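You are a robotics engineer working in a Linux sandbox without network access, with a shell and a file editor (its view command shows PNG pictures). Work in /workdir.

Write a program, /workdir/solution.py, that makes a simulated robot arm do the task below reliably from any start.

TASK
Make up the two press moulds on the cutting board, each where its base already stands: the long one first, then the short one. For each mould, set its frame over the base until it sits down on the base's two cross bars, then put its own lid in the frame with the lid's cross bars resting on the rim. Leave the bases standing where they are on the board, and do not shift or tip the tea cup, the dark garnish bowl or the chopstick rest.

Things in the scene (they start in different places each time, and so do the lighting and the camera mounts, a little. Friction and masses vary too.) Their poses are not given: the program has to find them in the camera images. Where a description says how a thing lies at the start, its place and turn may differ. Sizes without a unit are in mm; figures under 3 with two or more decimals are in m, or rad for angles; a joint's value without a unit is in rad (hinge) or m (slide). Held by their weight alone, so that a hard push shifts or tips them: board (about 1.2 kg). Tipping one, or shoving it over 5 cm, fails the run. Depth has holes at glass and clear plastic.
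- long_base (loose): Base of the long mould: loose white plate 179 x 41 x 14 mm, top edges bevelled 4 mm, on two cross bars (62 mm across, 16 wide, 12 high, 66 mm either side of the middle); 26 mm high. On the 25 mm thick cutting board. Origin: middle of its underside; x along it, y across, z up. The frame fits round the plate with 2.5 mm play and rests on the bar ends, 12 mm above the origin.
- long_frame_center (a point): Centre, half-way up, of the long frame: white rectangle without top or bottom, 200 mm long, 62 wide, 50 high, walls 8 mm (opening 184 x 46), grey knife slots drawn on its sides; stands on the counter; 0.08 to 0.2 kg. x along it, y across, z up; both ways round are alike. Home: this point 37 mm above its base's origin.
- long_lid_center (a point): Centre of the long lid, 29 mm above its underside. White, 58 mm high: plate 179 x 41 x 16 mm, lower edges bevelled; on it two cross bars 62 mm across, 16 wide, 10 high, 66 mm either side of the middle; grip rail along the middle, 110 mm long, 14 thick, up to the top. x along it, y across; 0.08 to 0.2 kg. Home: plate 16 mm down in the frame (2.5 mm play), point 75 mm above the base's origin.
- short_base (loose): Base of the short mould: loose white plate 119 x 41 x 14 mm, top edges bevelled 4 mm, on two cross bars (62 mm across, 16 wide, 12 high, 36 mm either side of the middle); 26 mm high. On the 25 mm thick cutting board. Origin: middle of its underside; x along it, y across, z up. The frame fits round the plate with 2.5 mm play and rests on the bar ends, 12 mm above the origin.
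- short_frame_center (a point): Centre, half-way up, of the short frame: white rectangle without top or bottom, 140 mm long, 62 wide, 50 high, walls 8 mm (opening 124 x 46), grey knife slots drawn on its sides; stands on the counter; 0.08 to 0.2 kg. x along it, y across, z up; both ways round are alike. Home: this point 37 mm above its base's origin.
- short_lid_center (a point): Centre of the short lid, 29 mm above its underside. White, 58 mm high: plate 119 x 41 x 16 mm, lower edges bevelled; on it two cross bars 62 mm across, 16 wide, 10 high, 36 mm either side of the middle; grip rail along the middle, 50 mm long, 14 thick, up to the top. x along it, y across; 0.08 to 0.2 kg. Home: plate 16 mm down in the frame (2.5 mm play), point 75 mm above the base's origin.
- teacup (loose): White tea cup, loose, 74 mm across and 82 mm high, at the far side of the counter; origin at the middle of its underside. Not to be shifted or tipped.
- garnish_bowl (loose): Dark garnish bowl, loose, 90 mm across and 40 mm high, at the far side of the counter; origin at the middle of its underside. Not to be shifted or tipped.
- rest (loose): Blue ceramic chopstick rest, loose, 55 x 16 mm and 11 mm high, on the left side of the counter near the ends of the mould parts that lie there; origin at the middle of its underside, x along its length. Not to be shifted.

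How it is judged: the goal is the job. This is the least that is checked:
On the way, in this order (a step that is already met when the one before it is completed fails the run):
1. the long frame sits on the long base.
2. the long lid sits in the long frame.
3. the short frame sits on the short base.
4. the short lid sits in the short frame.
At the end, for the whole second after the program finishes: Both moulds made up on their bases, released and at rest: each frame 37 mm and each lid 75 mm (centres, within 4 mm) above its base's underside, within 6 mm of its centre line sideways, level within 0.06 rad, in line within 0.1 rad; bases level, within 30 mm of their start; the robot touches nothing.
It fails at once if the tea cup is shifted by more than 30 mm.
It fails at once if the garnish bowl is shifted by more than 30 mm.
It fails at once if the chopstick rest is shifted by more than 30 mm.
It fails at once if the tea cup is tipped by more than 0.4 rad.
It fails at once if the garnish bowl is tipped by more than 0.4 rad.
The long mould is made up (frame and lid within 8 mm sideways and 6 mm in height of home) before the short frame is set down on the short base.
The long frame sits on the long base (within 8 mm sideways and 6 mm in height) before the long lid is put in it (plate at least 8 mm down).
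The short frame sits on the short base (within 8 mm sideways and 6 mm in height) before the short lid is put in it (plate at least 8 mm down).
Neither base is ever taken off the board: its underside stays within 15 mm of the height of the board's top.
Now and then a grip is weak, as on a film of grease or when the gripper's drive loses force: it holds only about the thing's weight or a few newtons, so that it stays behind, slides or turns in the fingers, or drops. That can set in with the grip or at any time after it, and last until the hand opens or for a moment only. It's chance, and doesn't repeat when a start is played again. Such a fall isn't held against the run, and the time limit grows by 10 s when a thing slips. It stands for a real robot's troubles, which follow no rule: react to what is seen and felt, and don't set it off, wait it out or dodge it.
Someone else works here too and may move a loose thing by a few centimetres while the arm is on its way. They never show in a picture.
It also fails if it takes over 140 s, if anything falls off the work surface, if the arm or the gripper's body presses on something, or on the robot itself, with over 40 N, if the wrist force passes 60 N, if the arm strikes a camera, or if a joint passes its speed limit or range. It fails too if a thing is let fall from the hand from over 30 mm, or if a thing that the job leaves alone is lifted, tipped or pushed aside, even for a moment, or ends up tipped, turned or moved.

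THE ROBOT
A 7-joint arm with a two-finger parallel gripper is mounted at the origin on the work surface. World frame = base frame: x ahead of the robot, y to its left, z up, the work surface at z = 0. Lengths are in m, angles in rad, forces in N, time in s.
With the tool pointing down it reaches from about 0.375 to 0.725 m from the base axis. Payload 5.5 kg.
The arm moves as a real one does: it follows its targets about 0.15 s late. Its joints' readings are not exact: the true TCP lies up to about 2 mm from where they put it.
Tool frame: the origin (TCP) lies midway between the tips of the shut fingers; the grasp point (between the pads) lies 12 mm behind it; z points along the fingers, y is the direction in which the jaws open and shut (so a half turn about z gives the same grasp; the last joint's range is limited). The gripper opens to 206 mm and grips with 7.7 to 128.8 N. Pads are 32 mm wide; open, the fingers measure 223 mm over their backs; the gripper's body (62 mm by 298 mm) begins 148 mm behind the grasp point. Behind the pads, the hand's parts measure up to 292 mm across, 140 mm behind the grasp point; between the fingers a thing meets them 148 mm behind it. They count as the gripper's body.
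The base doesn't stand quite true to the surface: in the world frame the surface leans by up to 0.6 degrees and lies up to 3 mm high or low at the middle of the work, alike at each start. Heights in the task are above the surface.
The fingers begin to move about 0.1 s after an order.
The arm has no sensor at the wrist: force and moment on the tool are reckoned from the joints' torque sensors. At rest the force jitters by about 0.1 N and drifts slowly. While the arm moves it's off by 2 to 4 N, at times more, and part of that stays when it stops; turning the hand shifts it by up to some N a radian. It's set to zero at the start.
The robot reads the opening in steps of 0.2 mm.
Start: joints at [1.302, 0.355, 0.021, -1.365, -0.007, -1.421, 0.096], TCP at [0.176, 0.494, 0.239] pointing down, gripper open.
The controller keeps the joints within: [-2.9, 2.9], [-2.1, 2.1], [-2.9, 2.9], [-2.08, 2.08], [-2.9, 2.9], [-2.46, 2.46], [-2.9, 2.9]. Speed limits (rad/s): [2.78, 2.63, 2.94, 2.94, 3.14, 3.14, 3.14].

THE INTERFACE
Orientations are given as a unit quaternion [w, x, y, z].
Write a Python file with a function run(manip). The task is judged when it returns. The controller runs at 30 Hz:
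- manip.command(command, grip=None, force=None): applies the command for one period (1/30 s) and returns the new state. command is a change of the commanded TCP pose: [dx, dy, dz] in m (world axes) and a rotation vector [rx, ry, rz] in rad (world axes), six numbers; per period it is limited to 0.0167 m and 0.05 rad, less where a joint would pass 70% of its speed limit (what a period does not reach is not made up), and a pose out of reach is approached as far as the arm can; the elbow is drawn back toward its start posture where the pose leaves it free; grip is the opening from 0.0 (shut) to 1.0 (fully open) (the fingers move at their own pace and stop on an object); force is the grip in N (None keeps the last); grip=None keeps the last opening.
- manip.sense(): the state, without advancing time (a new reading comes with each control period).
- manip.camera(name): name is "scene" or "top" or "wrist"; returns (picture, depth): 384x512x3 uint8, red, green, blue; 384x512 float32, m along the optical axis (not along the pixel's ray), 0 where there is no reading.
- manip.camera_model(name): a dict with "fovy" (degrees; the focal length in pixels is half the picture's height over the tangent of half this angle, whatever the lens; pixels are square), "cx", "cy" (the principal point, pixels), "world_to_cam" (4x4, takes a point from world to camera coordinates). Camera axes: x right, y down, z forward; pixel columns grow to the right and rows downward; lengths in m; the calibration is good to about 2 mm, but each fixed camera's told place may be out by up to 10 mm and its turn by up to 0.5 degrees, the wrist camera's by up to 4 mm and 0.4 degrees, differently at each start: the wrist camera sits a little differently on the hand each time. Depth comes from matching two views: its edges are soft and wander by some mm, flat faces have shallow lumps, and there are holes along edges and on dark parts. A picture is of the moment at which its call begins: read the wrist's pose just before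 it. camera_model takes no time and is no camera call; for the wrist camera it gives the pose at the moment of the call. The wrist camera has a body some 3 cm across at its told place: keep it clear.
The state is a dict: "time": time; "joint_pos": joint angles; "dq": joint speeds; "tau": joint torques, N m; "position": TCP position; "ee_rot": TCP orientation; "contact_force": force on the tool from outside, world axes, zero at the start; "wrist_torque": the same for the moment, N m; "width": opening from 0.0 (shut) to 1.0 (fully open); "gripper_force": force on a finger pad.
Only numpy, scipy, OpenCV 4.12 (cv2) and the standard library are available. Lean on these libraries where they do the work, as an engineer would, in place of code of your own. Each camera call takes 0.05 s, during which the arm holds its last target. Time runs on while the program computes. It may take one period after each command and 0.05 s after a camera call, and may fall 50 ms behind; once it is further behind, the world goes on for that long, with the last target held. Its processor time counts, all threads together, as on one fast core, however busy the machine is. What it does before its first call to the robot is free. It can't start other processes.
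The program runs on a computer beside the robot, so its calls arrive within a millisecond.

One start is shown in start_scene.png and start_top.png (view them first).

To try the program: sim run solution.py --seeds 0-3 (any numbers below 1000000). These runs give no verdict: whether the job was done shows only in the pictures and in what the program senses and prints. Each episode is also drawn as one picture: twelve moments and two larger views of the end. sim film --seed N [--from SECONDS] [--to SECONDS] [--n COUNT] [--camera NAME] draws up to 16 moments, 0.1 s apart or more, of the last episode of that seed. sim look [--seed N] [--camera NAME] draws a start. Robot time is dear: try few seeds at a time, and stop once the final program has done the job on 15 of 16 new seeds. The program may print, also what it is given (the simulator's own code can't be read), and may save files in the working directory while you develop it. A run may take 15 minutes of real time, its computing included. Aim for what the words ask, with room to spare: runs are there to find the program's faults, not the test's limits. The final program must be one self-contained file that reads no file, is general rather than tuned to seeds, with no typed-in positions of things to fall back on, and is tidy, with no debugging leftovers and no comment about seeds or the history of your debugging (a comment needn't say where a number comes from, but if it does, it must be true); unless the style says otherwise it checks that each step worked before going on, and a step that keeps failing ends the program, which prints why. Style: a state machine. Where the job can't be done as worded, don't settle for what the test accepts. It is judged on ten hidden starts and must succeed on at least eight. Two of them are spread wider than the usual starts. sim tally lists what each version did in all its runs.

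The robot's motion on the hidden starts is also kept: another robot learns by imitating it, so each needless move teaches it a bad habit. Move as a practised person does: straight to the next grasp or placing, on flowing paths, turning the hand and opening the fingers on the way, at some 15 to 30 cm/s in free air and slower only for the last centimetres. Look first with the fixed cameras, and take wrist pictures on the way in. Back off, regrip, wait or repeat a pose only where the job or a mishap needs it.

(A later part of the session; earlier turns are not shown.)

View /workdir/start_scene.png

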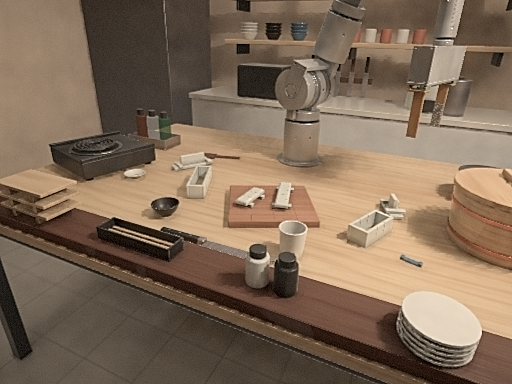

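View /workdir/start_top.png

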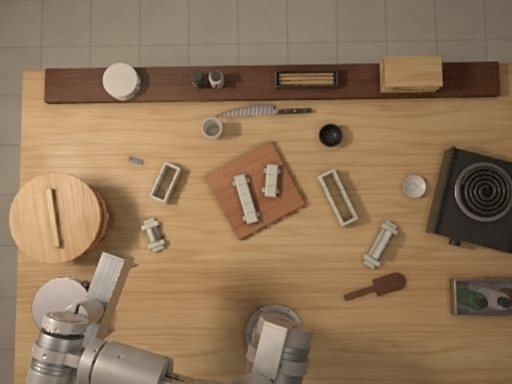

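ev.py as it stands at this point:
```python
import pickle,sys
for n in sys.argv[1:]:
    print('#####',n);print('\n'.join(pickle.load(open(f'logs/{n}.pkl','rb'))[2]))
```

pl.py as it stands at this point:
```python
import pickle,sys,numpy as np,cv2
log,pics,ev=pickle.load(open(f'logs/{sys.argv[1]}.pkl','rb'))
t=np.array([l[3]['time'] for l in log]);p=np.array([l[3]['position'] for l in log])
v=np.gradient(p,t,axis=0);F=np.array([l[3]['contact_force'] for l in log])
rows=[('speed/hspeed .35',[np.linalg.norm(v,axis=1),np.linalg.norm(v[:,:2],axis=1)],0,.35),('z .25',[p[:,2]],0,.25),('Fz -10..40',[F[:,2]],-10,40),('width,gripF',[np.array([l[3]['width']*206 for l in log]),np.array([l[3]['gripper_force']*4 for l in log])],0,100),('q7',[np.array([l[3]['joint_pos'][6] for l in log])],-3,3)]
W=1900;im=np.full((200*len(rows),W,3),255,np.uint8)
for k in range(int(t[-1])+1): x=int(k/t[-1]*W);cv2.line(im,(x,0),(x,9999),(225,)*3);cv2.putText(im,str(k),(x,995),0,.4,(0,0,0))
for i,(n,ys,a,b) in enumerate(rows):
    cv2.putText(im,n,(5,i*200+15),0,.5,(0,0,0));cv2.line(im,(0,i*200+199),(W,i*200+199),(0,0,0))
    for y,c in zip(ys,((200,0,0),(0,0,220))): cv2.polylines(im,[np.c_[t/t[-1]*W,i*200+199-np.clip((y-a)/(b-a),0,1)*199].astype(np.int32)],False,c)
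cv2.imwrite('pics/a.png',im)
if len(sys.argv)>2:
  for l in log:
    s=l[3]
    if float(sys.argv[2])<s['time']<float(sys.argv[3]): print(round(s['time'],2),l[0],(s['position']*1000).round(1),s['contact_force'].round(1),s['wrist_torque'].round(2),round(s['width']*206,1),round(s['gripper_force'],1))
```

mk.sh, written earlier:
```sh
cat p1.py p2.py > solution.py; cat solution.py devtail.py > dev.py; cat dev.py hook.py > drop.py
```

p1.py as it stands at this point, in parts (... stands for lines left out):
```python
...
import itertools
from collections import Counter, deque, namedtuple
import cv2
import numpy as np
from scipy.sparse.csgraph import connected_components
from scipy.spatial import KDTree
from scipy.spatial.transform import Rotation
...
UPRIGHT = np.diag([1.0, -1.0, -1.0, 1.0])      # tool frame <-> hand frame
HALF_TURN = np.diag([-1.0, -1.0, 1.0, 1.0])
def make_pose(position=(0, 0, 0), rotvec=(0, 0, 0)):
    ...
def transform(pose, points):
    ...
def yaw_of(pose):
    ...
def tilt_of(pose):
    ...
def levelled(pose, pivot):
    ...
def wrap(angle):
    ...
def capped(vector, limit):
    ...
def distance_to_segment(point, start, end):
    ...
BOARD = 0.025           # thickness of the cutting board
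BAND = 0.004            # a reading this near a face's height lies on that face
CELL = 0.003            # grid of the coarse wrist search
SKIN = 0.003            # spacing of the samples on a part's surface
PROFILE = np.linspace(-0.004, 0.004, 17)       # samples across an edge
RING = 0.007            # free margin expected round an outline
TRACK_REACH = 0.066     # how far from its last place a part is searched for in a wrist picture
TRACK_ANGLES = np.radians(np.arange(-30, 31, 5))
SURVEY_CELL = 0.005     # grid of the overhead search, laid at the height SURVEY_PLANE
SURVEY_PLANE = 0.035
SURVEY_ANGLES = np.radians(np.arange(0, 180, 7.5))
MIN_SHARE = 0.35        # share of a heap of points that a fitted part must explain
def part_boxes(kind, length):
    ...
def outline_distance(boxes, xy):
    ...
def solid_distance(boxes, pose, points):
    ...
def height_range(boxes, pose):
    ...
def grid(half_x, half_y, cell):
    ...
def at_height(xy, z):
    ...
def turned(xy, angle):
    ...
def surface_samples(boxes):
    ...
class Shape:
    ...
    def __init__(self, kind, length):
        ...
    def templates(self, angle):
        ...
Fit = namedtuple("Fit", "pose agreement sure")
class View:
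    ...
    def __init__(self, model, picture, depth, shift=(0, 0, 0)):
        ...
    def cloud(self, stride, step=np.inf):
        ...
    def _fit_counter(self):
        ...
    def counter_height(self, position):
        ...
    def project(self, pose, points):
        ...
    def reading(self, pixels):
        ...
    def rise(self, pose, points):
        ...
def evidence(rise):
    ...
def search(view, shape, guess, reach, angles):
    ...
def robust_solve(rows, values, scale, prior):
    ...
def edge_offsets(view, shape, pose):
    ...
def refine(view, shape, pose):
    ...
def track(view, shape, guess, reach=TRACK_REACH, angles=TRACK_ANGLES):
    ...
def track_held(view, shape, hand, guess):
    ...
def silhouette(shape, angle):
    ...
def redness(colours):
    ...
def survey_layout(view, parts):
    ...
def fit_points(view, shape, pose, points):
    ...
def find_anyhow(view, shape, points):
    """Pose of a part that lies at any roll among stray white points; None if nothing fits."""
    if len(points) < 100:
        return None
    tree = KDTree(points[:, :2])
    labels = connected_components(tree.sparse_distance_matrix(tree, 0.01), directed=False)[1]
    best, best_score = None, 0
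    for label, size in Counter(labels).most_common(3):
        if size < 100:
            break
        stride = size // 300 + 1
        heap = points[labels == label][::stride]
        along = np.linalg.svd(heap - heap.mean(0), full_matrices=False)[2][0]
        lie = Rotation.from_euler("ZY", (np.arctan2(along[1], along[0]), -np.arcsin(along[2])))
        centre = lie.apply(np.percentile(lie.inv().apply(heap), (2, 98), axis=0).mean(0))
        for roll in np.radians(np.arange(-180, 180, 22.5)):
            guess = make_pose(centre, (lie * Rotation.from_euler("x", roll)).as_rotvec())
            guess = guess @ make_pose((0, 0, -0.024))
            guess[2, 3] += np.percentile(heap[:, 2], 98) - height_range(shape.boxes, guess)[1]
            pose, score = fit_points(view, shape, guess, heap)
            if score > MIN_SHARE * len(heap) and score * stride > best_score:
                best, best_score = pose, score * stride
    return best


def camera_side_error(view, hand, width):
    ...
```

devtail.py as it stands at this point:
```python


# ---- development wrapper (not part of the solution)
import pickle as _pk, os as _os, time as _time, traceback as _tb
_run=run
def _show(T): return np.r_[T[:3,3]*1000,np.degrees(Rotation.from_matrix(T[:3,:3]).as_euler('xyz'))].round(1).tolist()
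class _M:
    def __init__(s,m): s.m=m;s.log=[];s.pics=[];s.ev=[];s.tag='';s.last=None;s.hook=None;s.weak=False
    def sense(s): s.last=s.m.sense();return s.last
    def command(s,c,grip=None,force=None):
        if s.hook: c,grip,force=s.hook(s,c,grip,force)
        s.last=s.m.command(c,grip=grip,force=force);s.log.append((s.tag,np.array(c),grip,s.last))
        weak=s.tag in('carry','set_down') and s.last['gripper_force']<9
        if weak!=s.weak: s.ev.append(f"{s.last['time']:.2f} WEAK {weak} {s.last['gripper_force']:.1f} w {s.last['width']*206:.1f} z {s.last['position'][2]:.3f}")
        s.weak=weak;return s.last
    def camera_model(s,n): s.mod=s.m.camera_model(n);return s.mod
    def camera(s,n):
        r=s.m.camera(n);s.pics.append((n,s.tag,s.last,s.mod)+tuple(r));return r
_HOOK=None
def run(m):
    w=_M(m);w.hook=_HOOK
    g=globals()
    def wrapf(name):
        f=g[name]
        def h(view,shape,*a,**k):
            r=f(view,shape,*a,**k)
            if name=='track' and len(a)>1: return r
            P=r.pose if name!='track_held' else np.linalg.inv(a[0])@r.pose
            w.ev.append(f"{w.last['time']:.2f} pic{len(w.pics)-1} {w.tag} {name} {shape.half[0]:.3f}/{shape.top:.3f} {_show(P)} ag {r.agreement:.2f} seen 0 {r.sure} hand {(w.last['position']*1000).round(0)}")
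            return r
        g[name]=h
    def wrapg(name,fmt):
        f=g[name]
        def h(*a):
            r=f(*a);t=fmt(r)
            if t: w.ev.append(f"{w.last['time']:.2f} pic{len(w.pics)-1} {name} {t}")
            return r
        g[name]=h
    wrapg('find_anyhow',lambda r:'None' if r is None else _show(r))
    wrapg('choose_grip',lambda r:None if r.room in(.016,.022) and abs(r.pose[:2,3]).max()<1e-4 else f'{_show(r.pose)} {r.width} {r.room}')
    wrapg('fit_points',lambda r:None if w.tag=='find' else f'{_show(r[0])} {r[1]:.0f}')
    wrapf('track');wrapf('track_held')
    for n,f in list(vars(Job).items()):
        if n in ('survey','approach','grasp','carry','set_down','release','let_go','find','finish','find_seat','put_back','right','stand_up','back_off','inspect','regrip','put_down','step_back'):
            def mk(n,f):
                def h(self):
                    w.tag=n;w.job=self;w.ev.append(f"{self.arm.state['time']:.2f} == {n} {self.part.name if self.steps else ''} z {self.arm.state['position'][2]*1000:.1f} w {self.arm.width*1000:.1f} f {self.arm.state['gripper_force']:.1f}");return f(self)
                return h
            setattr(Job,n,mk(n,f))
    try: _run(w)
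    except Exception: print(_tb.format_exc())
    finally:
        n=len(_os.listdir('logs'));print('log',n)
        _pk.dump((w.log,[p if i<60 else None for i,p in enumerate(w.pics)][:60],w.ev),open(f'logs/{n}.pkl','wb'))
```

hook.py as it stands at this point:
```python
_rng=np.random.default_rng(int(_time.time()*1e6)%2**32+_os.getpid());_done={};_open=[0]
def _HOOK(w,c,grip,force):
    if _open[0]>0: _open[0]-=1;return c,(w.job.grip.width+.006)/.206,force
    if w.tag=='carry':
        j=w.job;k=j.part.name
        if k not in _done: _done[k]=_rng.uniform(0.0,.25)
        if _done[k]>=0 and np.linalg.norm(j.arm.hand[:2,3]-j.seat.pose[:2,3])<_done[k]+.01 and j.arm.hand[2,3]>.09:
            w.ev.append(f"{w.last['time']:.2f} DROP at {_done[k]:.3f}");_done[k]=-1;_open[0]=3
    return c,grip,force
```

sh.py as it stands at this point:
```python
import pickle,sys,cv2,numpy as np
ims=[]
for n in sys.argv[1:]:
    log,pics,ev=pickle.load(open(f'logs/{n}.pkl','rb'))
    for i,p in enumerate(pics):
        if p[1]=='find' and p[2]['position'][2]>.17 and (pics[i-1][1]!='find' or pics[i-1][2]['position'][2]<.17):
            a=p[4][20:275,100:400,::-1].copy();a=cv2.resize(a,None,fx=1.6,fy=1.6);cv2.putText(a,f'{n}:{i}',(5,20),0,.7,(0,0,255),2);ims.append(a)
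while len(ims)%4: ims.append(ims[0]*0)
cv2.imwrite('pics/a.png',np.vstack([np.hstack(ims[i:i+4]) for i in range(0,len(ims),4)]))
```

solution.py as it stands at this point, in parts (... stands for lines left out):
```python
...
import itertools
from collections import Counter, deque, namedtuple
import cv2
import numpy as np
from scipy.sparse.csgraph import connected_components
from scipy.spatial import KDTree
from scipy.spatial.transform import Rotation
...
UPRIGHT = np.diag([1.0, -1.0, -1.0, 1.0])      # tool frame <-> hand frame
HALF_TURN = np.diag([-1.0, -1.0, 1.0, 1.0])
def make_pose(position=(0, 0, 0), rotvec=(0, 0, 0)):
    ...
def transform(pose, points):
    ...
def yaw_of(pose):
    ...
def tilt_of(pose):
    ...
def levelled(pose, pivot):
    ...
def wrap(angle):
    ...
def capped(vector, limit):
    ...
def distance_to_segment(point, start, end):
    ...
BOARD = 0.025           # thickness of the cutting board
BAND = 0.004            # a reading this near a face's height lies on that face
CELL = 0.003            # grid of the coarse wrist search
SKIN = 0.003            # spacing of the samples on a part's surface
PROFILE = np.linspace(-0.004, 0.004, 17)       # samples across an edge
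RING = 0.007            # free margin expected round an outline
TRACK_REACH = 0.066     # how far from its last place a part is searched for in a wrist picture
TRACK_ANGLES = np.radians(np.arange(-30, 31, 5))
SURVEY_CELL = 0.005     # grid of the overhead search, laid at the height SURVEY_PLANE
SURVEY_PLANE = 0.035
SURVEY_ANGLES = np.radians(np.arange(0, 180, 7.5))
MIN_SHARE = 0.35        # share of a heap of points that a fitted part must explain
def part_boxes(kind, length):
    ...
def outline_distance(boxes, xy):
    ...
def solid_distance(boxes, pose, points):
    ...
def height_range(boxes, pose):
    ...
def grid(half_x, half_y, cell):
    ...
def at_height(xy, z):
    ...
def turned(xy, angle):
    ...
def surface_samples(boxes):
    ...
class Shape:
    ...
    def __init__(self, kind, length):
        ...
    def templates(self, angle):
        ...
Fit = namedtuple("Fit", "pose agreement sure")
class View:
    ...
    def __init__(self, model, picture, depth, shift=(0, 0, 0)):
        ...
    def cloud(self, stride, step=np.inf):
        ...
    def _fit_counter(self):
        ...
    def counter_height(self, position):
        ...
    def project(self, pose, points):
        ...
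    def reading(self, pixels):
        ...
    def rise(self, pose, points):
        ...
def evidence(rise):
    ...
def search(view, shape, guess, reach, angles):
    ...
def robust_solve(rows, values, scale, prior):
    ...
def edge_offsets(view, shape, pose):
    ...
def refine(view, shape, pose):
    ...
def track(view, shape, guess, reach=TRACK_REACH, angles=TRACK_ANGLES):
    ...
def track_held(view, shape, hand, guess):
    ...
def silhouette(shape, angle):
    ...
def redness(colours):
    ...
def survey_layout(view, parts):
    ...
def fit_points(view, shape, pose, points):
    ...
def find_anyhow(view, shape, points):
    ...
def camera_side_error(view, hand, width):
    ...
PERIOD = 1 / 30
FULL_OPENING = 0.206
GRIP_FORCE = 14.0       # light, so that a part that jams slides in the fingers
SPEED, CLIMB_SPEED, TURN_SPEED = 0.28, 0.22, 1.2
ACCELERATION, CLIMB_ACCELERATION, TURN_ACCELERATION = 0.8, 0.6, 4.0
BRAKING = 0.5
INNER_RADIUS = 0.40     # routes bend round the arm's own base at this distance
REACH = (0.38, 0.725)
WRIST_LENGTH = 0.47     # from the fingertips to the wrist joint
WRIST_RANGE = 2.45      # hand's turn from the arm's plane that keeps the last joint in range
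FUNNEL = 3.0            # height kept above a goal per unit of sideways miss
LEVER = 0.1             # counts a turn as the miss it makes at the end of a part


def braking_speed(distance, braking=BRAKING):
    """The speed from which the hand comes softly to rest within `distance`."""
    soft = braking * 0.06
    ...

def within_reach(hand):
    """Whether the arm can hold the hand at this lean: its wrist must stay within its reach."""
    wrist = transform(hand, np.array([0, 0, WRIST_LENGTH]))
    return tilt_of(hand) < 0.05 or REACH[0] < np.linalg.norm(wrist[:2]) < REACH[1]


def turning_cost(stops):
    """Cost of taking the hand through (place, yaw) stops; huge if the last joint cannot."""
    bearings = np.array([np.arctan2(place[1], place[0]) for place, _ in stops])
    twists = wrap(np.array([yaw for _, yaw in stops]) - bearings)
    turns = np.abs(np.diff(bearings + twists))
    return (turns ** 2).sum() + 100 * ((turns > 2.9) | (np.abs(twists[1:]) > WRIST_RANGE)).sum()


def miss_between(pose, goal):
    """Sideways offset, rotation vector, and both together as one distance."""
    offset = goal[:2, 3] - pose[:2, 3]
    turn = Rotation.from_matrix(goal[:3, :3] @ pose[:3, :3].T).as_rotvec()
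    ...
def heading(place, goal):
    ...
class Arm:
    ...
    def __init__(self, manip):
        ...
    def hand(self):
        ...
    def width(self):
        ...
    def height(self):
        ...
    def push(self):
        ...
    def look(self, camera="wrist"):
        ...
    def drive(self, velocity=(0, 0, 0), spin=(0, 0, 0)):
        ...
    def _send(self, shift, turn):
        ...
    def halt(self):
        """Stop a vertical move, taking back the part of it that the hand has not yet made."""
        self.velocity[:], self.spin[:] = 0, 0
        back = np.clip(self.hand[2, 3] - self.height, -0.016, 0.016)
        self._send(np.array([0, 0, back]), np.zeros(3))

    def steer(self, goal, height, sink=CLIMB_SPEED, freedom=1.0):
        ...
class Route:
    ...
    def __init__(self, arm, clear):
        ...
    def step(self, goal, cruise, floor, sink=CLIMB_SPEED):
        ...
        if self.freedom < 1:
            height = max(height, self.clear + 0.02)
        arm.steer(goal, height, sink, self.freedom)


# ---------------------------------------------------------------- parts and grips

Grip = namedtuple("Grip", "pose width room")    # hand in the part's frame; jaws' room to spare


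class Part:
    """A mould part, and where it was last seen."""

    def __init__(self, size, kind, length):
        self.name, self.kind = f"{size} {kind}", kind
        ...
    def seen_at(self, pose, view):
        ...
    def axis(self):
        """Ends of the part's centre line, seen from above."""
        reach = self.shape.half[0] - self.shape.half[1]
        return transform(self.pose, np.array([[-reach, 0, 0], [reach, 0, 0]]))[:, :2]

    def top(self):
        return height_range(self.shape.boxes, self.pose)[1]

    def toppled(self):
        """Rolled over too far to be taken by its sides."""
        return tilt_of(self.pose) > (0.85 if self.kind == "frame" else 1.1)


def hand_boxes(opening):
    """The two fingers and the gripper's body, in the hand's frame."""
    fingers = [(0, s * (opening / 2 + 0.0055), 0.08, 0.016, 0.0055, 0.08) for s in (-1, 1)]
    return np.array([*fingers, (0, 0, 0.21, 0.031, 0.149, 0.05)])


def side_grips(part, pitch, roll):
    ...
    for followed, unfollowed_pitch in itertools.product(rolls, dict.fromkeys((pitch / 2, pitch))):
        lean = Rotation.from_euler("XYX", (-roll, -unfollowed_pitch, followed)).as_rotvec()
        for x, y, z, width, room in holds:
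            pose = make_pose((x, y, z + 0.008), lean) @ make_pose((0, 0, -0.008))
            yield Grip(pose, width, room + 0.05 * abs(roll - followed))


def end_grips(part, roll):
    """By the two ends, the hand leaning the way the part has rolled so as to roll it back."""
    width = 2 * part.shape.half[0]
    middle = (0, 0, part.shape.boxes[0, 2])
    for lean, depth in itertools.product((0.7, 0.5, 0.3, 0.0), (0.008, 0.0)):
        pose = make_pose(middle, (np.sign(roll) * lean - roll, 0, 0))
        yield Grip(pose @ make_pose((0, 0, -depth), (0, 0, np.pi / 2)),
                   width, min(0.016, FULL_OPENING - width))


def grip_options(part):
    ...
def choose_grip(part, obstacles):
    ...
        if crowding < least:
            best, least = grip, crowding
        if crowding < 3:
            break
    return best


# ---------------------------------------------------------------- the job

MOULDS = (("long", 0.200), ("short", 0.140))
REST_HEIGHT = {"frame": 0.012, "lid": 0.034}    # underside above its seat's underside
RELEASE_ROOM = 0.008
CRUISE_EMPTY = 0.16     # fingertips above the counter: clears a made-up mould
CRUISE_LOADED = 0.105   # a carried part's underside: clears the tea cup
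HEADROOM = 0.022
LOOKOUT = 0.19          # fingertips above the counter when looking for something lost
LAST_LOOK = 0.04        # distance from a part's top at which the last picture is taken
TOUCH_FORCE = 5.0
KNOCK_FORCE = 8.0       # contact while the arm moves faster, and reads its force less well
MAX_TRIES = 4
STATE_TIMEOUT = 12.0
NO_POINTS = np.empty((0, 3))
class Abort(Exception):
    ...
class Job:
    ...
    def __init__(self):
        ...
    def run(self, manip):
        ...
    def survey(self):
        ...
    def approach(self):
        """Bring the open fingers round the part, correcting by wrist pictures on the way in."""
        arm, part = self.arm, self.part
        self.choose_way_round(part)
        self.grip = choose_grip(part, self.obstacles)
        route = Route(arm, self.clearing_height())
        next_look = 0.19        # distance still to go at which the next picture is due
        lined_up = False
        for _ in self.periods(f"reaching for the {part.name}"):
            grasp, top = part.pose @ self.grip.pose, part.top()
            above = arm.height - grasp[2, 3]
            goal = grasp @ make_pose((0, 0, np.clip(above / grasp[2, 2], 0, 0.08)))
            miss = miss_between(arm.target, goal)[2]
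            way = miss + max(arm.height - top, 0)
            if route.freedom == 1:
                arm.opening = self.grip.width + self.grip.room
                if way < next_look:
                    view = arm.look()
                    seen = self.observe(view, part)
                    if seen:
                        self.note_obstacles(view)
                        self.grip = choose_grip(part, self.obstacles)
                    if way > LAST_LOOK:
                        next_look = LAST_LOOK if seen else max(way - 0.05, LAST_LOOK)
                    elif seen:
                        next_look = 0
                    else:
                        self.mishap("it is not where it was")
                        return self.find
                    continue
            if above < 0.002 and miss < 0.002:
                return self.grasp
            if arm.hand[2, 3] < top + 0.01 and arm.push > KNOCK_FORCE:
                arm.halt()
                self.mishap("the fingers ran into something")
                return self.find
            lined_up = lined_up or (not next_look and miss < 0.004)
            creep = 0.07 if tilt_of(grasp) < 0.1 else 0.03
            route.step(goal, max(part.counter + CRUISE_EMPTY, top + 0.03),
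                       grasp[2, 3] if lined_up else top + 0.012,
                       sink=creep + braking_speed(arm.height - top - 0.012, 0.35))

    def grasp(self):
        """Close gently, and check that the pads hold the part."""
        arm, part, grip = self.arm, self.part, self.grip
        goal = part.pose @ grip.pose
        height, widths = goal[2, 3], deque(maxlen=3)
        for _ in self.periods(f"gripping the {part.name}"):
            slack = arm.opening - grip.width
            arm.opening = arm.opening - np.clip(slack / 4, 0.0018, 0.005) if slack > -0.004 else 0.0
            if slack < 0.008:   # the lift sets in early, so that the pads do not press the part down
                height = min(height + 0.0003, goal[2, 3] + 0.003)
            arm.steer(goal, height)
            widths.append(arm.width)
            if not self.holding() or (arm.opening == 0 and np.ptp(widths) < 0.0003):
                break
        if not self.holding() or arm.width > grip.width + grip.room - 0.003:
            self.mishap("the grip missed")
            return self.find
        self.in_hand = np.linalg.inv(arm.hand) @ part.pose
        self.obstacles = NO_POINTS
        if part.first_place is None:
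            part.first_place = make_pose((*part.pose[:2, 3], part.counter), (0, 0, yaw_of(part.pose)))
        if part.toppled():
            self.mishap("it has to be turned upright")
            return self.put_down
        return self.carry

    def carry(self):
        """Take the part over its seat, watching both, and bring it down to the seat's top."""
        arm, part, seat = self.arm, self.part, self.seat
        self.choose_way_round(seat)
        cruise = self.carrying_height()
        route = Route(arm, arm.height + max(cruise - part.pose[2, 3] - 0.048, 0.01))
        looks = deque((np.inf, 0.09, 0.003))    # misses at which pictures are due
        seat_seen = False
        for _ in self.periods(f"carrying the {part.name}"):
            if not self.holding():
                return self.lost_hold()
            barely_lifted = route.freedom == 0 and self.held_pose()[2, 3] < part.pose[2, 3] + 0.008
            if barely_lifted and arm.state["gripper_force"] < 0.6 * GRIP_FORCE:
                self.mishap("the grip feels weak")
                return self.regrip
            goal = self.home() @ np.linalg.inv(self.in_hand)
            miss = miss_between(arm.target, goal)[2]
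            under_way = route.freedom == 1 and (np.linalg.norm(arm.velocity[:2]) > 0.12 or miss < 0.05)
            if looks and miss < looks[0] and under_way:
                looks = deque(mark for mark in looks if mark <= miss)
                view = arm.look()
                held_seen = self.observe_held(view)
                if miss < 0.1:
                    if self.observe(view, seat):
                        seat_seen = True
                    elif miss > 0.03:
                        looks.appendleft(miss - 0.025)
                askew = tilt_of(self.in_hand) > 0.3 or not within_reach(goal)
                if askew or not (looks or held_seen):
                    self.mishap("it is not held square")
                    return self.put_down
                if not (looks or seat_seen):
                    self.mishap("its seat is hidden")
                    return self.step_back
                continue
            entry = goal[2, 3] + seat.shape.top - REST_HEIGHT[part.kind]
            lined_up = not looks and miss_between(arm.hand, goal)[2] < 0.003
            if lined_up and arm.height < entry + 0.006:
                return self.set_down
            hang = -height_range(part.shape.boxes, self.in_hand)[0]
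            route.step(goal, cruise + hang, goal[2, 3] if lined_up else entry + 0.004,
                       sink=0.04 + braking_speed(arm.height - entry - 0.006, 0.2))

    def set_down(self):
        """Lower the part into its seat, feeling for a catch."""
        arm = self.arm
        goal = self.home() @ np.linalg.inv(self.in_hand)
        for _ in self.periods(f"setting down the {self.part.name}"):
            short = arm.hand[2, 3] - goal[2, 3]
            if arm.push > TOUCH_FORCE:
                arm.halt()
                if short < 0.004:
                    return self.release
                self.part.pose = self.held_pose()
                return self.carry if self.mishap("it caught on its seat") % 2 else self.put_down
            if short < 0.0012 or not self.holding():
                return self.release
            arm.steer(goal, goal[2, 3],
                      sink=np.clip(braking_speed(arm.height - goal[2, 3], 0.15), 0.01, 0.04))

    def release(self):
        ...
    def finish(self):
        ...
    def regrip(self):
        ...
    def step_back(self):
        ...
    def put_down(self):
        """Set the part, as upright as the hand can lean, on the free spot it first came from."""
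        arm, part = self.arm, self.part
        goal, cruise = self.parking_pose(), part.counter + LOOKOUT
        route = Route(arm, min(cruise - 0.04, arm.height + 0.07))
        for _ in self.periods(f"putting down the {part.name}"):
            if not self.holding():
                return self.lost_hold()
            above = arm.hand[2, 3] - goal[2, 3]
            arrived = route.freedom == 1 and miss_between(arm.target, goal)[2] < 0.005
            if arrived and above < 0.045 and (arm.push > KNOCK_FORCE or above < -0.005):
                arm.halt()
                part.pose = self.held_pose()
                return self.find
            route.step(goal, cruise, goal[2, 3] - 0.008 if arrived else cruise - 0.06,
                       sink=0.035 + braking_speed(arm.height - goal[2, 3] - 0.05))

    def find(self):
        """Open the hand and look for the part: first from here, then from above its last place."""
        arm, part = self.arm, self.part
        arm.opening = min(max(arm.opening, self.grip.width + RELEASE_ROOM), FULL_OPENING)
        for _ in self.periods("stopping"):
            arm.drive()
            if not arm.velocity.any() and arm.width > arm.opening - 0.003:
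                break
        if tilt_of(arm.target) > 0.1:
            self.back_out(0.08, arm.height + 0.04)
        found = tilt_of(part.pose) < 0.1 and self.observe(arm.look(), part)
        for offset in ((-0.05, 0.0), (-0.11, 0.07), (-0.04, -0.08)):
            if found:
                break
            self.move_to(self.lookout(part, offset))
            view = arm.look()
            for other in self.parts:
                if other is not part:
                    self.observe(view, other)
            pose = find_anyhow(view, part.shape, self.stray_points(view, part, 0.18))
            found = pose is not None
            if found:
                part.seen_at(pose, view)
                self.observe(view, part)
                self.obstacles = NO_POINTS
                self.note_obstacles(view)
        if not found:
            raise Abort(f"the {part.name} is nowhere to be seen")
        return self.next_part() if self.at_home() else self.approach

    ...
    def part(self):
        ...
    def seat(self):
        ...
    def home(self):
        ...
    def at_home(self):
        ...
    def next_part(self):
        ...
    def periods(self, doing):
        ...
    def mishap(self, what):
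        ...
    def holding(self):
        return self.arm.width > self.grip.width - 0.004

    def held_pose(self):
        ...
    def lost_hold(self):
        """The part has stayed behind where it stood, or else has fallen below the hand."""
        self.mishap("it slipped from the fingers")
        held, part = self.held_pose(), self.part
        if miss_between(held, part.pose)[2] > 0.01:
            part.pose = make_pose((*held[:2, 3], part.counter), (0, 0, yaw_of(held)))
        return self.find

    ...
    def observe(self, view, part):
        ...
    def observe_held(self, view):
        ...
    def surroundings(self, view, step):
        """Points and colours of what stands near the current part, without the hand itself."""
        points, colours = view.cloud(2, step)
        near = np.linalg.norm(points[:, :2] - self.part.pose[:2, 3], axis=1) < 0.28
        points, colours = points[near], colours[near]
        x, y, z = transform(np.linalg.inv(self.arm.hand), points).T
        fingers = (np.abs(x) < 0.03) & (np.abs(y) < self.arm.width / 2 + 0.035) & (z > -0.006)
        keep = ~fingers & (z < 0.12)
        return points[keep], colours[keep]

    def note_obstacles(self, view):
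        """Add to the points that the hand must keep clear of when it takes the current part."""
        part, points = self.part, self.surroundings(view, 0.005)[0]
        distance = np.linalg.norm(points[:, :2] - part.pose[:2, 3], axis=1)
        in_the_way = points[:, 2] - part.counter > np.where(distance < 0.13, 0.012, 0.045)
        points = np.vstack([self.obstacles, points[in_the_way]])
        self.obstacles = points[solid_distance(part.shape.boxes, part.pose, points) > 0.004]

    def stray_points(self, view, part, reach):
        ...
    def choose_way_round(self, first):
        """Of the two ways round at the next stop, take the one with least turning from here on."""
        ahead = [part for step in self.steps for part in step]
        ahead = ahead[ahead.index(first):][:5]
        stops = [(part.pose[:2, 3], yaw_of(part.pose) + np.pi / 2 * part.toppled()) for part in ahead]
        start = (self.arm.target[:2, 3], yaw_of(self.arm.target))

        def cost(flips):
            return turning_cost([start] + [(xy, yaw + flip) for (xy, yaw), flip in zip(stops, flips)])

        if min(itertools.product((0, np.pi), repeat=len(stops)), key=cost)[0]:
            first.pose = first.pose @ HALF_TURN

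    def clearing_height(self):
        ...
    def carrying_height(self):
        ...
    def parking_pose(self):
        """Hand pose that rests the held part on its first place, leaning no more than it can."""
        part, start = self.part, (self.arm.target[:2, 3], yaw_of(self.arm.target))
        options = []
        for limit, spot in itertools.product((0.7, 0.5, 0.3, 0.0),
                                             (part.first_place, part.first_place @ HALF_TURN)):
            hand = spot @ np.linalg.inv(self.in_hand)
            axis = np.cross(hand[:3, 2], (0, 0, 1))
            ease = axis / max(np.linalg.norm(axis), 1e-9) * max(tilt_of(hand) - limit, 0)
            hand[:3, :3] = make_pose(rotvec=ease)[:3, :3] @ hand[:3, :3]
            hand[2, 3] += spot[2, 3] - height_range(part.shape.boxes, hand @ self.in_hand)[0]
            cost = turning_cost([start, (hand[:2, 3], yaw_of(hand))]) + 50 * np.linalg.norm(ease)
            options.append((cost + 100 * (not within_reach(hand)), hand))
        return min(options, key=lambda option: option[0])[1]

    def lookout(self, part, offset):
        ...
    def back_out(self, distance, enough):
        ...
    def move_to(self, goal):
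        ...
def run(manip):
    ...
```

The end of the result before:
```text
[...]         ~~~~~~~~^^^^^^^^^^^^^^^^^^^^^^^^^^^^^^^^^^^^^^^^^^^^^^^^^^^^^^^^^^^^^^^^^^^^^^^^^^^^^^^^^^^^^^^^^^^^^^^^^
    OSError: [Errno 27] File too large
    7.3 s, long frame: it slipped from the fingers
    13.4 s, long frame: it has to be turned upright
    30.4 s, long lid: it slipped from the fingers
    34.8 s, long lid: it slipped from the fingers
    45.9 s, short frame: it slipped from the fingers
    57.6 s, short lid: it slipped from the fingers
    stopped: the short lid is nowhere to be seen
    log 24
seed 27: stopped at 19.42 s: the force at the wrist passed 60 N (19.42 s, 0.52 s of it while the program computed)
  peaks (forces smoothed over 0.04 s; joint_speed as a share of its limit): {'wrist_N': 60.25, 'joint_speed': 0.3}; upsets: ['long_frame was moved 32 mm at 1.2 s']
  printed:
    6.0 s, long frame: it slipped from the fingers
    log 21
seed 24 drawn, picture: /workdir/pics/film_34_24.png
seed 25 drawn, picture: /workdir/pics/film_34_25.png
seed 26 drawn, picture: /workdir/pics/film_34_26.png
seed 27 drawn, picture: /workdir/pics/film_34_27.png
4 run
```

```bash
cd /workdir; ls -la logs | tail -5; : > logs/23.pkl; : > logs/24.pkl; python3 ev.py 21 | tail -22 | cut -c1-150; python3 pl.py 21 18.7 19.5; python3 - <<'E'
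import cv2,numpy as np
cv2.imwrite('pics/a.png',np.vstack([cv2.imread(f'pics/film_34_{s}.png')[675:] for s in (25,26,27)]))
E
```

View /workdir/pics/a.png

```text
-rw-r--r-- 1 agent agent        0 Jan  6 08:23 5.pkl
-rw-r--r-- 1 agent agent        0 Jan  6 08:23 6.pkl
-rw-r--r-- 1 agent agent 36399211 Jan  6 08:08 7.pkl
-rw-r--r-- 1 agent agent        0 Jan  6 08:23 8.pkl
-rw-r--r-- 1 agent agent 37742774 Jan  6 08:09 9.pkl
10.67 pic11 carry track_held 0.100/0.050 [0.3, 0.2, -28.6, 0.3, -0.3, -0.1] ag 0.96 seen 0 True hand [556.   5.  77.]
10.67 pic11 carry track 0.090/0.026 [564.9, 14.4, 19.0, -0.4, -0.5, -29.4] ag 0.56 seen 0 True hand [556.   5.  77.]
11.05 pic12 carry track_held 0.100/0.050 [0.2, -0.2, -28.4, -0.3, -0.1, -0.2] ag 0.98 seen 0 True hand [567.  12. 123.]
11.05 pic12 carry track 0.090/0.026 [564.5, 13.1, 19.2, -0.1, -0.4, -29.6] ag 0.86 seen 0 True hand [567.  12. 123.]
11.53 == set_down long frame z 88.4 w 62.1 f 14.0
12.23 == release long frame z 60.7 w 62.1 f 14.0
12.53 pic13 release track 0.100/0.050 [564.7, 15.4, 31.1, -0.3, -0.5, -29.3] ag 0.98 seen 0 True hand [565.  14.  60.]
12.53 == approach long lid z 60.0 w 69.8 f 0.0
14.32 pic14 approach track 0.090/0.058 [492.0, -447.6, -6.2, -0.3, -0.3, 18.4] ag 0.96 seen 0 True hand [ 516. -343.  165.]
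15.07 pic15 approach track 0.090/0.058 [491.3, -447.6, -6.9, -0.6, -0.4, 18.8] ag 0.94 seen 0 True hand [ 496. -446.  118.]
15.85 == grasp long lid z 34.6 w 36.0 f 0.0
16.32 == carry long lid z 25.7 w 14.0 f 14.0
16.95 pic16 carry track_held 0.090/0.058 [-0.5, -0.0, -32.8, -0.6, -0.4, -0.3] ag 0.83 seen 0 True hand [ 492. -447.   99.]
18.40 pic17 carry track_held 0.090/0.058 [-0.1, 0.7, -37.4, -0.2, -0.1, -0.8] ag 0.89 seen 0 True hand [548. -98. 139.]
18.40 pic17 carry track 0.100/0.050 [563.4, 14.6, 30.5, 0.2, -0.4, -29.1] ag 0.96 seen 0 True hand [548. -98. 139.]
18.95 DROP at 0.004
18.98 pic18 carry track_held 0.090/0.058 [0.0, 0.2, -37.7, -0.4, -0.4, -0.2] ag 0.89 seen 0 True hand [564.   4. 145.]
18.98 pic18 carry track 0.100/0.050 [563.1, 14.2, 31.5, -0.6, -0.3, -28.8] ag 0.94 seen 0 True hand [564.   4. 145.]
19.17 WEAK True 0.0 w 16.5 z 0.141
19.27 == set_down long lid z 134.2 w 16.6 f 0.0
19.33 == release long lid z 129.1 w 5.6 f 0.0
19.37 WEAK False 0.0 w 2.7 z 0.127
18.72 carry [557.6 -31.6 140.4] [-5.4 -1.9 -2.2] [-0.34  0.96 -0.18] 14.0 14.0
18.75 carry [558.6 -25.8 141.3] [-5.9 -2.  -2.3] [-0.36  1.08 -0.19] 14.0 14.0
18.78 carry [559.6 -20.1 142.1] [-5.4  0.2 -2.5] [ 0.03  0.97 -0.14] 14.0 14.0
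18.82 carry [560.7 -14.9 143. ] [-5.8 -1.5 -1.4] [-0.27  1.03 -0.18] 14.0 14.0
18.85 carry [561.6 -10.1 143.7] [-5.9 -1.2 -1.8] [-0.22  1.07 -0.19] 14.0 14.0
18.88 carry [562.4  -5.8 144.4] [-6.1 -0.9 -1.2] [-0.18  1.08 -0.18] 14.0 14.0
18.92 carry [563.   -2.  144.9] [-6.4 -1.4 -1.1] [-0.31  1.15 -0.21] 14.0 14.0
18.95 carry [563.5   1.3 145.2] [-6.5 -1.3 -1. ] [-0.26  1.16 -0.21] 14.0 14.0
18.98 carry [563.9   4.1 145.4] [-6.8 -1.6 -1.3] [-0.31  1.19 -0.21] 14.0 14.0
19.07 carry [563.7   9.1 144.1] [-6.6 -0.9 -1. ] [-0.22  1.18 -0.21] 14.0 14.0
19.1 carry [563.4  10.1 143.1] [-5.8 -1.1 -0.7] [-0.22  1.01 -0.17] 14.0 14.0
19.13 carry [563.   10.9 142. ] [-7.1 -1.3 -0.9] [-0.21  1.22 -0.17] 14.0 14.0
19.17 carry [563.3  11.5 140.7] [-6.5 -1.6  1.2] [-0.26  1.09 -0.17] 16.5 0.0
19.2 carry [564.1  12.2 138.9] [-6.2 -1.4  1.6] [-0.24  1.08 -0.18] 18.2 0.0
19.23 carry [564.9  12.8 136.7] [-5.7 -1.9  1.7] [-0.34  1.04 -0.2 ] 19.2 0.0
19.27 carry [565.   13.4 134.2] [-5.2 -1.8  1. ] [-0.34  0.95 -0.19] 16.6 0.0
19.3 set_down [564.5  13.9 131.6] [-5.6 -0.7 -0. ] [-0.14  1.03 -0.17] 11.1 0.0
19.33 set_down [563.7  14.3 129.1] [-5.8 -0.1  0.4] [-0.05  1.01 -0.14] 5.6 0.0
19.37 release [562.8  14.4 127. ] [-6.4 -0.5 -0.5] [-0.11  1.08 -0.16] 2.7 0.0
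19.4 release [562.8  14.6 125.6] [-12.5  12.2  85.5] [ 4.16  2.87 -0.08] 1.5 42.4
```

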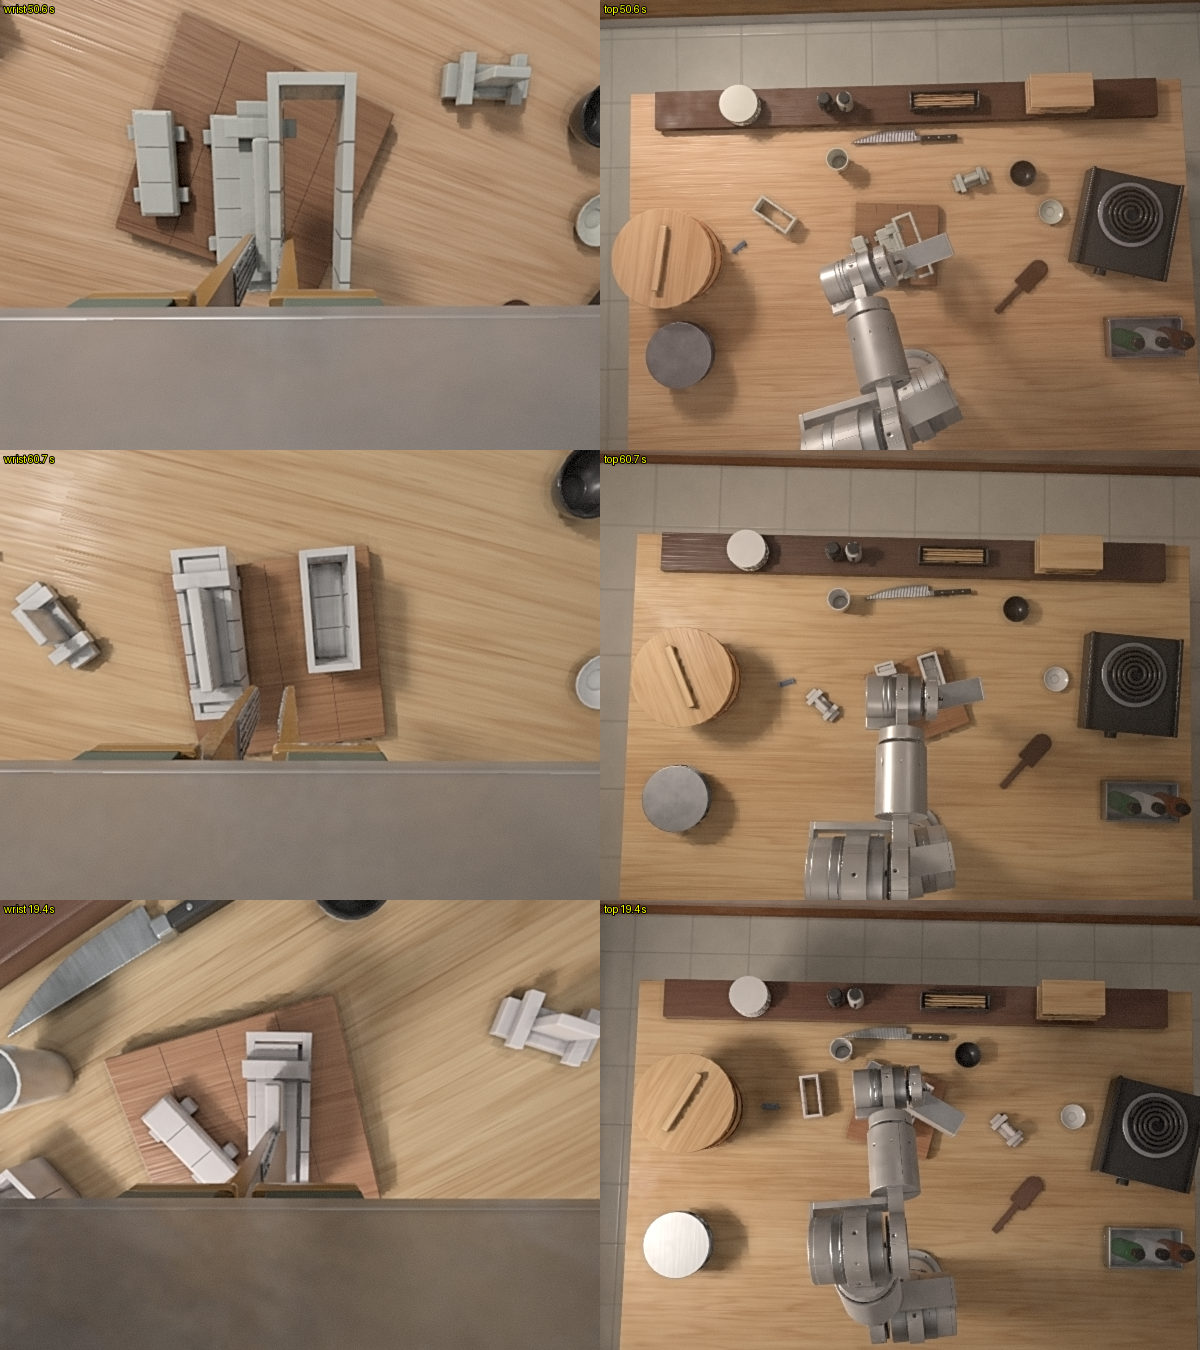

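```bash
cd /workdir; python3 - <<'E'
s=open('p1.py').read()
def rep(a,b):
    global s
    assert s.count(a)==1,(s.count(a),a)
    s=s.replace(a,b)
rep("> 0.6:\n            poses","> 0.55:\n            poses")
rep("most_common(3)","most_common(4)")
open('p1.py','w').write(s)
s=open('p2.py').read()
rep('''        self.velocity[:], self.spin[:] = 0, 0
        back = np.clip(self.hand[2, 3] - self.height, -0.016, 0.016)
        self._send(np.array([0, 0, back]), np.zeros(3))
''','''        self.velocity[2] = 0
        back = np.clip(self.hand[2, 3] - self.height, -0.013, 0.013)
        self._send(self.velocity * PERIOD + (0, 0, back), self.spin * PERIOD)
''')
rep('''Grip = namedtuple("Grip", "pose width room")    # hand in the part's frame; jaws' room to spare
''','''# The hand's pose in the part's frame, the width gripped, and the jaws' room to spare on the way in.
Grip = namedtuple("Grip", "pose width room by_ends", defaults=(False,))
''')
rep('''
    def toppled(self):
        """Rolled over too far to be taken by its sides."""
        return tilt_of(self.pose) > (0.85 if self.kind == "frame" else 1.1)
''','')
rep('''    """The two fingers and the gripper's body, in the hand's frame."""
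    fingers = [(0, s * (opening / 2 + 0.0055), 0.08, 0.016, 0.0055, 0.08) for s in (-1, 1)]
    return np.array([*fingers, (0, 0, 0.21, 0.031, 0.149, 0.05)])
''','''    """The fingers with the space between them, and the gripper's body, in the hand's frame."""
    return np.array([(0, 0, 0.08, 0.016, opening / 2 + 0.011, 0.08), (0, 0, 0.21, 0.031, 0.149, 0.05)])
''')
a=s.index("def end_grips");b=s.index("# ---------------------------------------------------------------- the job")
s=s[:a]+'''def end_grips(part, roll, yaw):
    """By the two ends, the hand leaning the way the part has rolled so as to roll it back."""
    width = 2 * part.shape.half[0]
    middle = (0, 0, part.shape.boxes[0, 2])
    quarters = sorted((np.pi / 2, -np.pi / 2), key=lambda q: abs(wrap(yaw_of(part.pose) + q - yaw)))
    for limit, depth, quarter in itertools.product((0.7, 0.5, 0.3, 0.0), (0.008, 0.0), quarters):
        pose = make_pose(middle, (np.clip(roll, -limit, limit) - roll, 0, 0))
        yield Grip(pose @ make_pose((0, 0, -depth), (0, 0, quarter)),
                   width, min(0.016, FULL_OPENING - width), by_ends=True)


def choose_grip(part, obstacles, start):
    """The first grip that leaves the hand clear of the obstacle points, else the least crowded."""
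    _, pitch, roll = Rotation.from_matrix(part.pose[:3, :3]).as_euler("ZYX")
    toppled = abs(roll) > (0.85 if part.kind == "frame" else 1.1)
    options = itertools.chain(() if toppled else side_grips(part, pitch, roll),
                              end_grips(part, roll, yaw_of(start)))
    best, least = None, np.inf
    for grip in options:
        hand, boxes = part.pose @ grip.pose, hand_boxes(grip.width + grip.room)
        crowding = (solid_distance(boxes, hand, obstacles) < 0.002).sum()
        if (not within_reach(hand) or height_range(boxes, hand)[0] < part.counter + 0.004
                or grip.by_ends and turning_cost([start, hand]) > IMPOSSIBLE):
            crowding += len(obstacles) + 3
        if crowding < least:
            best, least = grip, crowding
        if crowding < 3:
            break
    return best


'''+s[b:]
rep('''def turning_cost(stops):
    """Cost of taking the hand through (place, yaw) stops; huge if the last joint cannot."""
    bearings = np.array([np.arctan2(place[1], place[0]) for place, _ in stops])
    twists = wrap(np.array([yaw for _, yaw in stops]) - bearings)
    turns = np.abs(np.diff(bearings + twists))
    return (turns ** 2).sum() + 100 * ((turns > 2.9) | (np.abs(twists[1:]) > WRIST_RANGE)).sum()
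''','''def turning_cost(poses):
    """Cost of turning the hand through the poses; over IMPOSSIBLE if the last joint cannot."""
    bearings = np.array([np.arctan2(pose[1, 3], pose[0, 3]) for pose in poses])
    twists = wrap(np.array([yaw_of(pose) for pose in poses]) - bearings)
    turns = np.abs(np.diff(bearings + twists))
    faults = (turns > 2.9) | (np.abs(twists[1:]) > WRIST_RANGE)
    return (turns ** 2).sum() + IMPOSSIBLE * faults.sum()
''')
rep("FUNNEL = 3.0 ","IMPOSSIBLE = 100.0      # cost of a move that the arm cannot make\nFUNNEL = 3.0 ")
s=s.replace("choose_grip(part, self.obstacles)","choose_grip(part, self.obstacles, arm.target)")
rep('''        if part.toppled():
            self.mishap("it has to be turned upright")
''','''        if grip.by_ends:
            self.mishap("it has to be stood upright in the clear first")
''')
rep('''        ahead = ahead[ahead.index(first):][:5]
        stops = [(part.pose[:2, 3], yaw_of(part.pose) + np.pi / 2 * part.toppled()) for part in ahead]
        start = (self.arm.target[:2, 3], yaw_of(self.arm.target))

        def cost(flips):
            return turning_cost([start] + [(xy, yaw + flip) for (xy, yaw), flip in zip(stops, flips)])

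        if min(itertools.product((0, np.pi), repeat=len(stops)), key=cost)[0]:
            first.pose = first.pose @ HALF_TURN
''','''        ways = [(part.pose, part.pose @ HALF_TURN) for part in ahead[ahead.index(first):][:5]]
        first.pose = min(itertools.product(*ways),
                         key=lambda stops: turning_cost([self.arm.target, *stops]))[0]
''')
rep('''        part, start = self.part, (self.arm.target[:2, 3], yaw_of(self.arm.target))
        options = []
''','''        part, options = self.part, []
''')
rep("turning_cost([start, (hand[:2, 3], yaw_of(hand))])","turning_cost([self.arm.target, hand])")
rep("cost + 100 * (not","cost + IMPOSSIBLE * (not")
rep("arm.opening = arm.opening - np.clip(slack / 4, 0.0018, 0.005) if slack > -0.004 else 0.0","arm.opening = max(arm.opening - np.clip(slack / 4, 0.0018, 0.005), grip.width - SQUEEZE)")
rep("(arm.opening == 0 and np.ptp(widths) < 0.0003)","(slack < -0.004 and np.ptp(widths) < 0.0003)")
rep("self.arm.width > self.grip.width - 0.004","self.arm.width > self.grip.width - SQUEEZE / 2")
rep("RELEASE_ROOM = 0.008\n","SQUEEZE = 0.006         # the jaws are sent only this far past a part, should it fall out\nRELEASE_ROOM = 0.008\n")
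rep('''        held, part = self.held_pose(), self.part
''','''        arm, held, part = self.arm, self.held_pose(), self.part
        arm.opening = self.grip.width + min(self.grip.room, RELEASE_ROOM)
        if arm.velocity[2] < 0:     # the fingers must not come down on it
            arm.halt()
''')
rep('''            if short < 0.0012 or not self.holding():
                return self.release
''','''            if not self.holding():
                return self.lost_hold()
            if short < 0.0012:
                return self.release
''')
rep('''        if miss_between(held, part.pose)[2] > 0.01:
            part.pose = make_pose((*held[:2, 3], part.counter), (0, 0, yaw_of(held)))
''','''        if miss_between(held, self.home())[2] < 0.01:
            part.pose, part.counter = self.home(), self.seat.counter
        elif miss_between(held, part.pose)[2] > 0.01:
            part.pose = make_pose((*held[:2, 3], part.counter), (0, 0, yaw_of(held)))
''')
rep('"""The part has stayed behind where it stood, or else has fallen below the hand."""','"""The part has fallen into its seat, stayed where it stood, or fallen below the hand."""')
rep("for offset in ((-0.05, 0.0), (-0.11, 0.07), (-0.04, -0.08)):","for offset, reach in (((-0.05, 0.0), 0.15), ((-0.12, 0.07), 0.35), ((-0.04, -0.08), 0.35)):")
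rep("self.stray_points(view, part, 0.18)","self.stray_points(view, part, reach)")
rep("axis=1) < 0.28","axis=1) < 0.4")
rep("        in_the_way = points[:, 2] - part.counter > np.where(distance < 0.13, 0.012, 0.045)\n","        height = points[:, 2] - part.counter\n        in_the_way = np.where(distance < 0.13, height > 0.012, (height > 0.045) & (distance < 0.28))\n")
open('p2.py','w').write(s)
s=open('devtail.py').read()
s=s.replace("[p if i<60 else None for i,p in enumerate(w.pics)][:60]","[p if p[1] in('find','survey','step_back') or len(w.pics)<34 else None for p in w.pics][:60]")
s=s.replace("def h(*a):\n            r=f(*a)","def h(*a):\n            r=f(*a)")
open('devtail.py','w').write(s)
open('hook.py','w').write('''_rng=np.random.default_rng(int(_time.time()*1e6)%2**32+_os.getpid());_done={};_open=[0]
def _HOOK(w,c,grip,force):
    if _open[0]>0: _open[0]-=1;return c,(w.job.grip.width+.002)/.206,force
    if w.tag=='carry':
        j=w.job;k=j.part.name
        if k not in _done: _done[k]=max(_rng.uniform(-0.06,.25),0)
        if _done[k]>=0 and np.linalg.norm(j.arm.hand[:2,3]-j.seat.pose[:2,3])<_done[k]+.006 and j.arm.hand[2,3]>.09:
            w.ev.append(f"{w.last['time']:.2f} DROP at {_done[k]:.3f}");_done[k]=-1;_open[0]=4
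    return c,grip,force
''')
E
sed -i 's/if p\[1\]==/if p and p[1]==/; s/(pics\[i-1\]\[1\]/(not pics[i-1] or pics[i-1][1]/' sh.py; sh mk.sh; sim run drop.py --seeds 25-28
```

```text
seed 25: stopped at 36.83 s: the force at the wrist passed 60 N (36.83 s, 0.51 s of it while the program computed)
  peaks (forces smoothed over 0.04 s; joint_speed as a share of its limit): {'wrist_N': 65.97, 'joint_speed': 0.72}
  printed:
    5.7 s, long frame: it slipped from the fingers
    9.5 s, long frame: it slipped from the fingers
    16.2 s, long frame: it has to be stood upright in the clear first
    log 26
seed 26: ran (42.31 s, 0.53 s of it while the program computed)
  peaks (forces smoothed over 0.04 s; joint_speed as a share of its limit): {'wrist_N': 26.41, 'joint_speed': 0.45}
  printed:
    8.0 s, long frame: it slipped from the fingers
    14.4 s, long lid: it caught on its seat
    14.7 s, long lid: it slipped from the fingers
    18.9 s, short frame: it slipped from the fingers
    30.8 s, short lid: it slipped from the fingers
    35.0 s, short lid: the grip feels weak
    both moulds are made up
    log 28
seed 27: ran (53.03 s, 1.08 s of it while the program computed)
  peaks (forces smoothed over 0.04 s; joint_speed as a share of its limit): {'wrist_N': 23.59, 'joint_speed': 0.35}; upsets: ['long_frame was moved 32 mm at 1.2 s']
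  printed:
    5.3 s, long frame: it slipped from the fingers
    19.1 s, long lid: it slipped from the fingers
    29.6 s, short frame: it slipped from the fingers
    41.9 s, short lid: it slipped from the fingers
    both moulds are made up
    log 27
seed 28: stopped at 23.74 s: the force at the wrist passed 60 N (23.74 s, 0.89 s of it while the program computed)
  peaks (forces smoothed over 0.04 s; joint_speed as a share of its limit): {'wrist_N': 76.26, 'joint_speed': 0.57}
  printed:
    7.8 s, long frame: it slipped from the fingers
    14.2 s, long frame: it has to be stood upright in the clear first
    log 25
seed 25 drawn, picture: /workdir/pics/film_38_25.png
seed 26 drawn, picture: /workdir/pics/film_38_26.png
seed 27 drawn, picture: /workdir/pics/film_38_27.png
seed 28 drawn, picture: /workdir/pics/film_38_28.png
4 run
```

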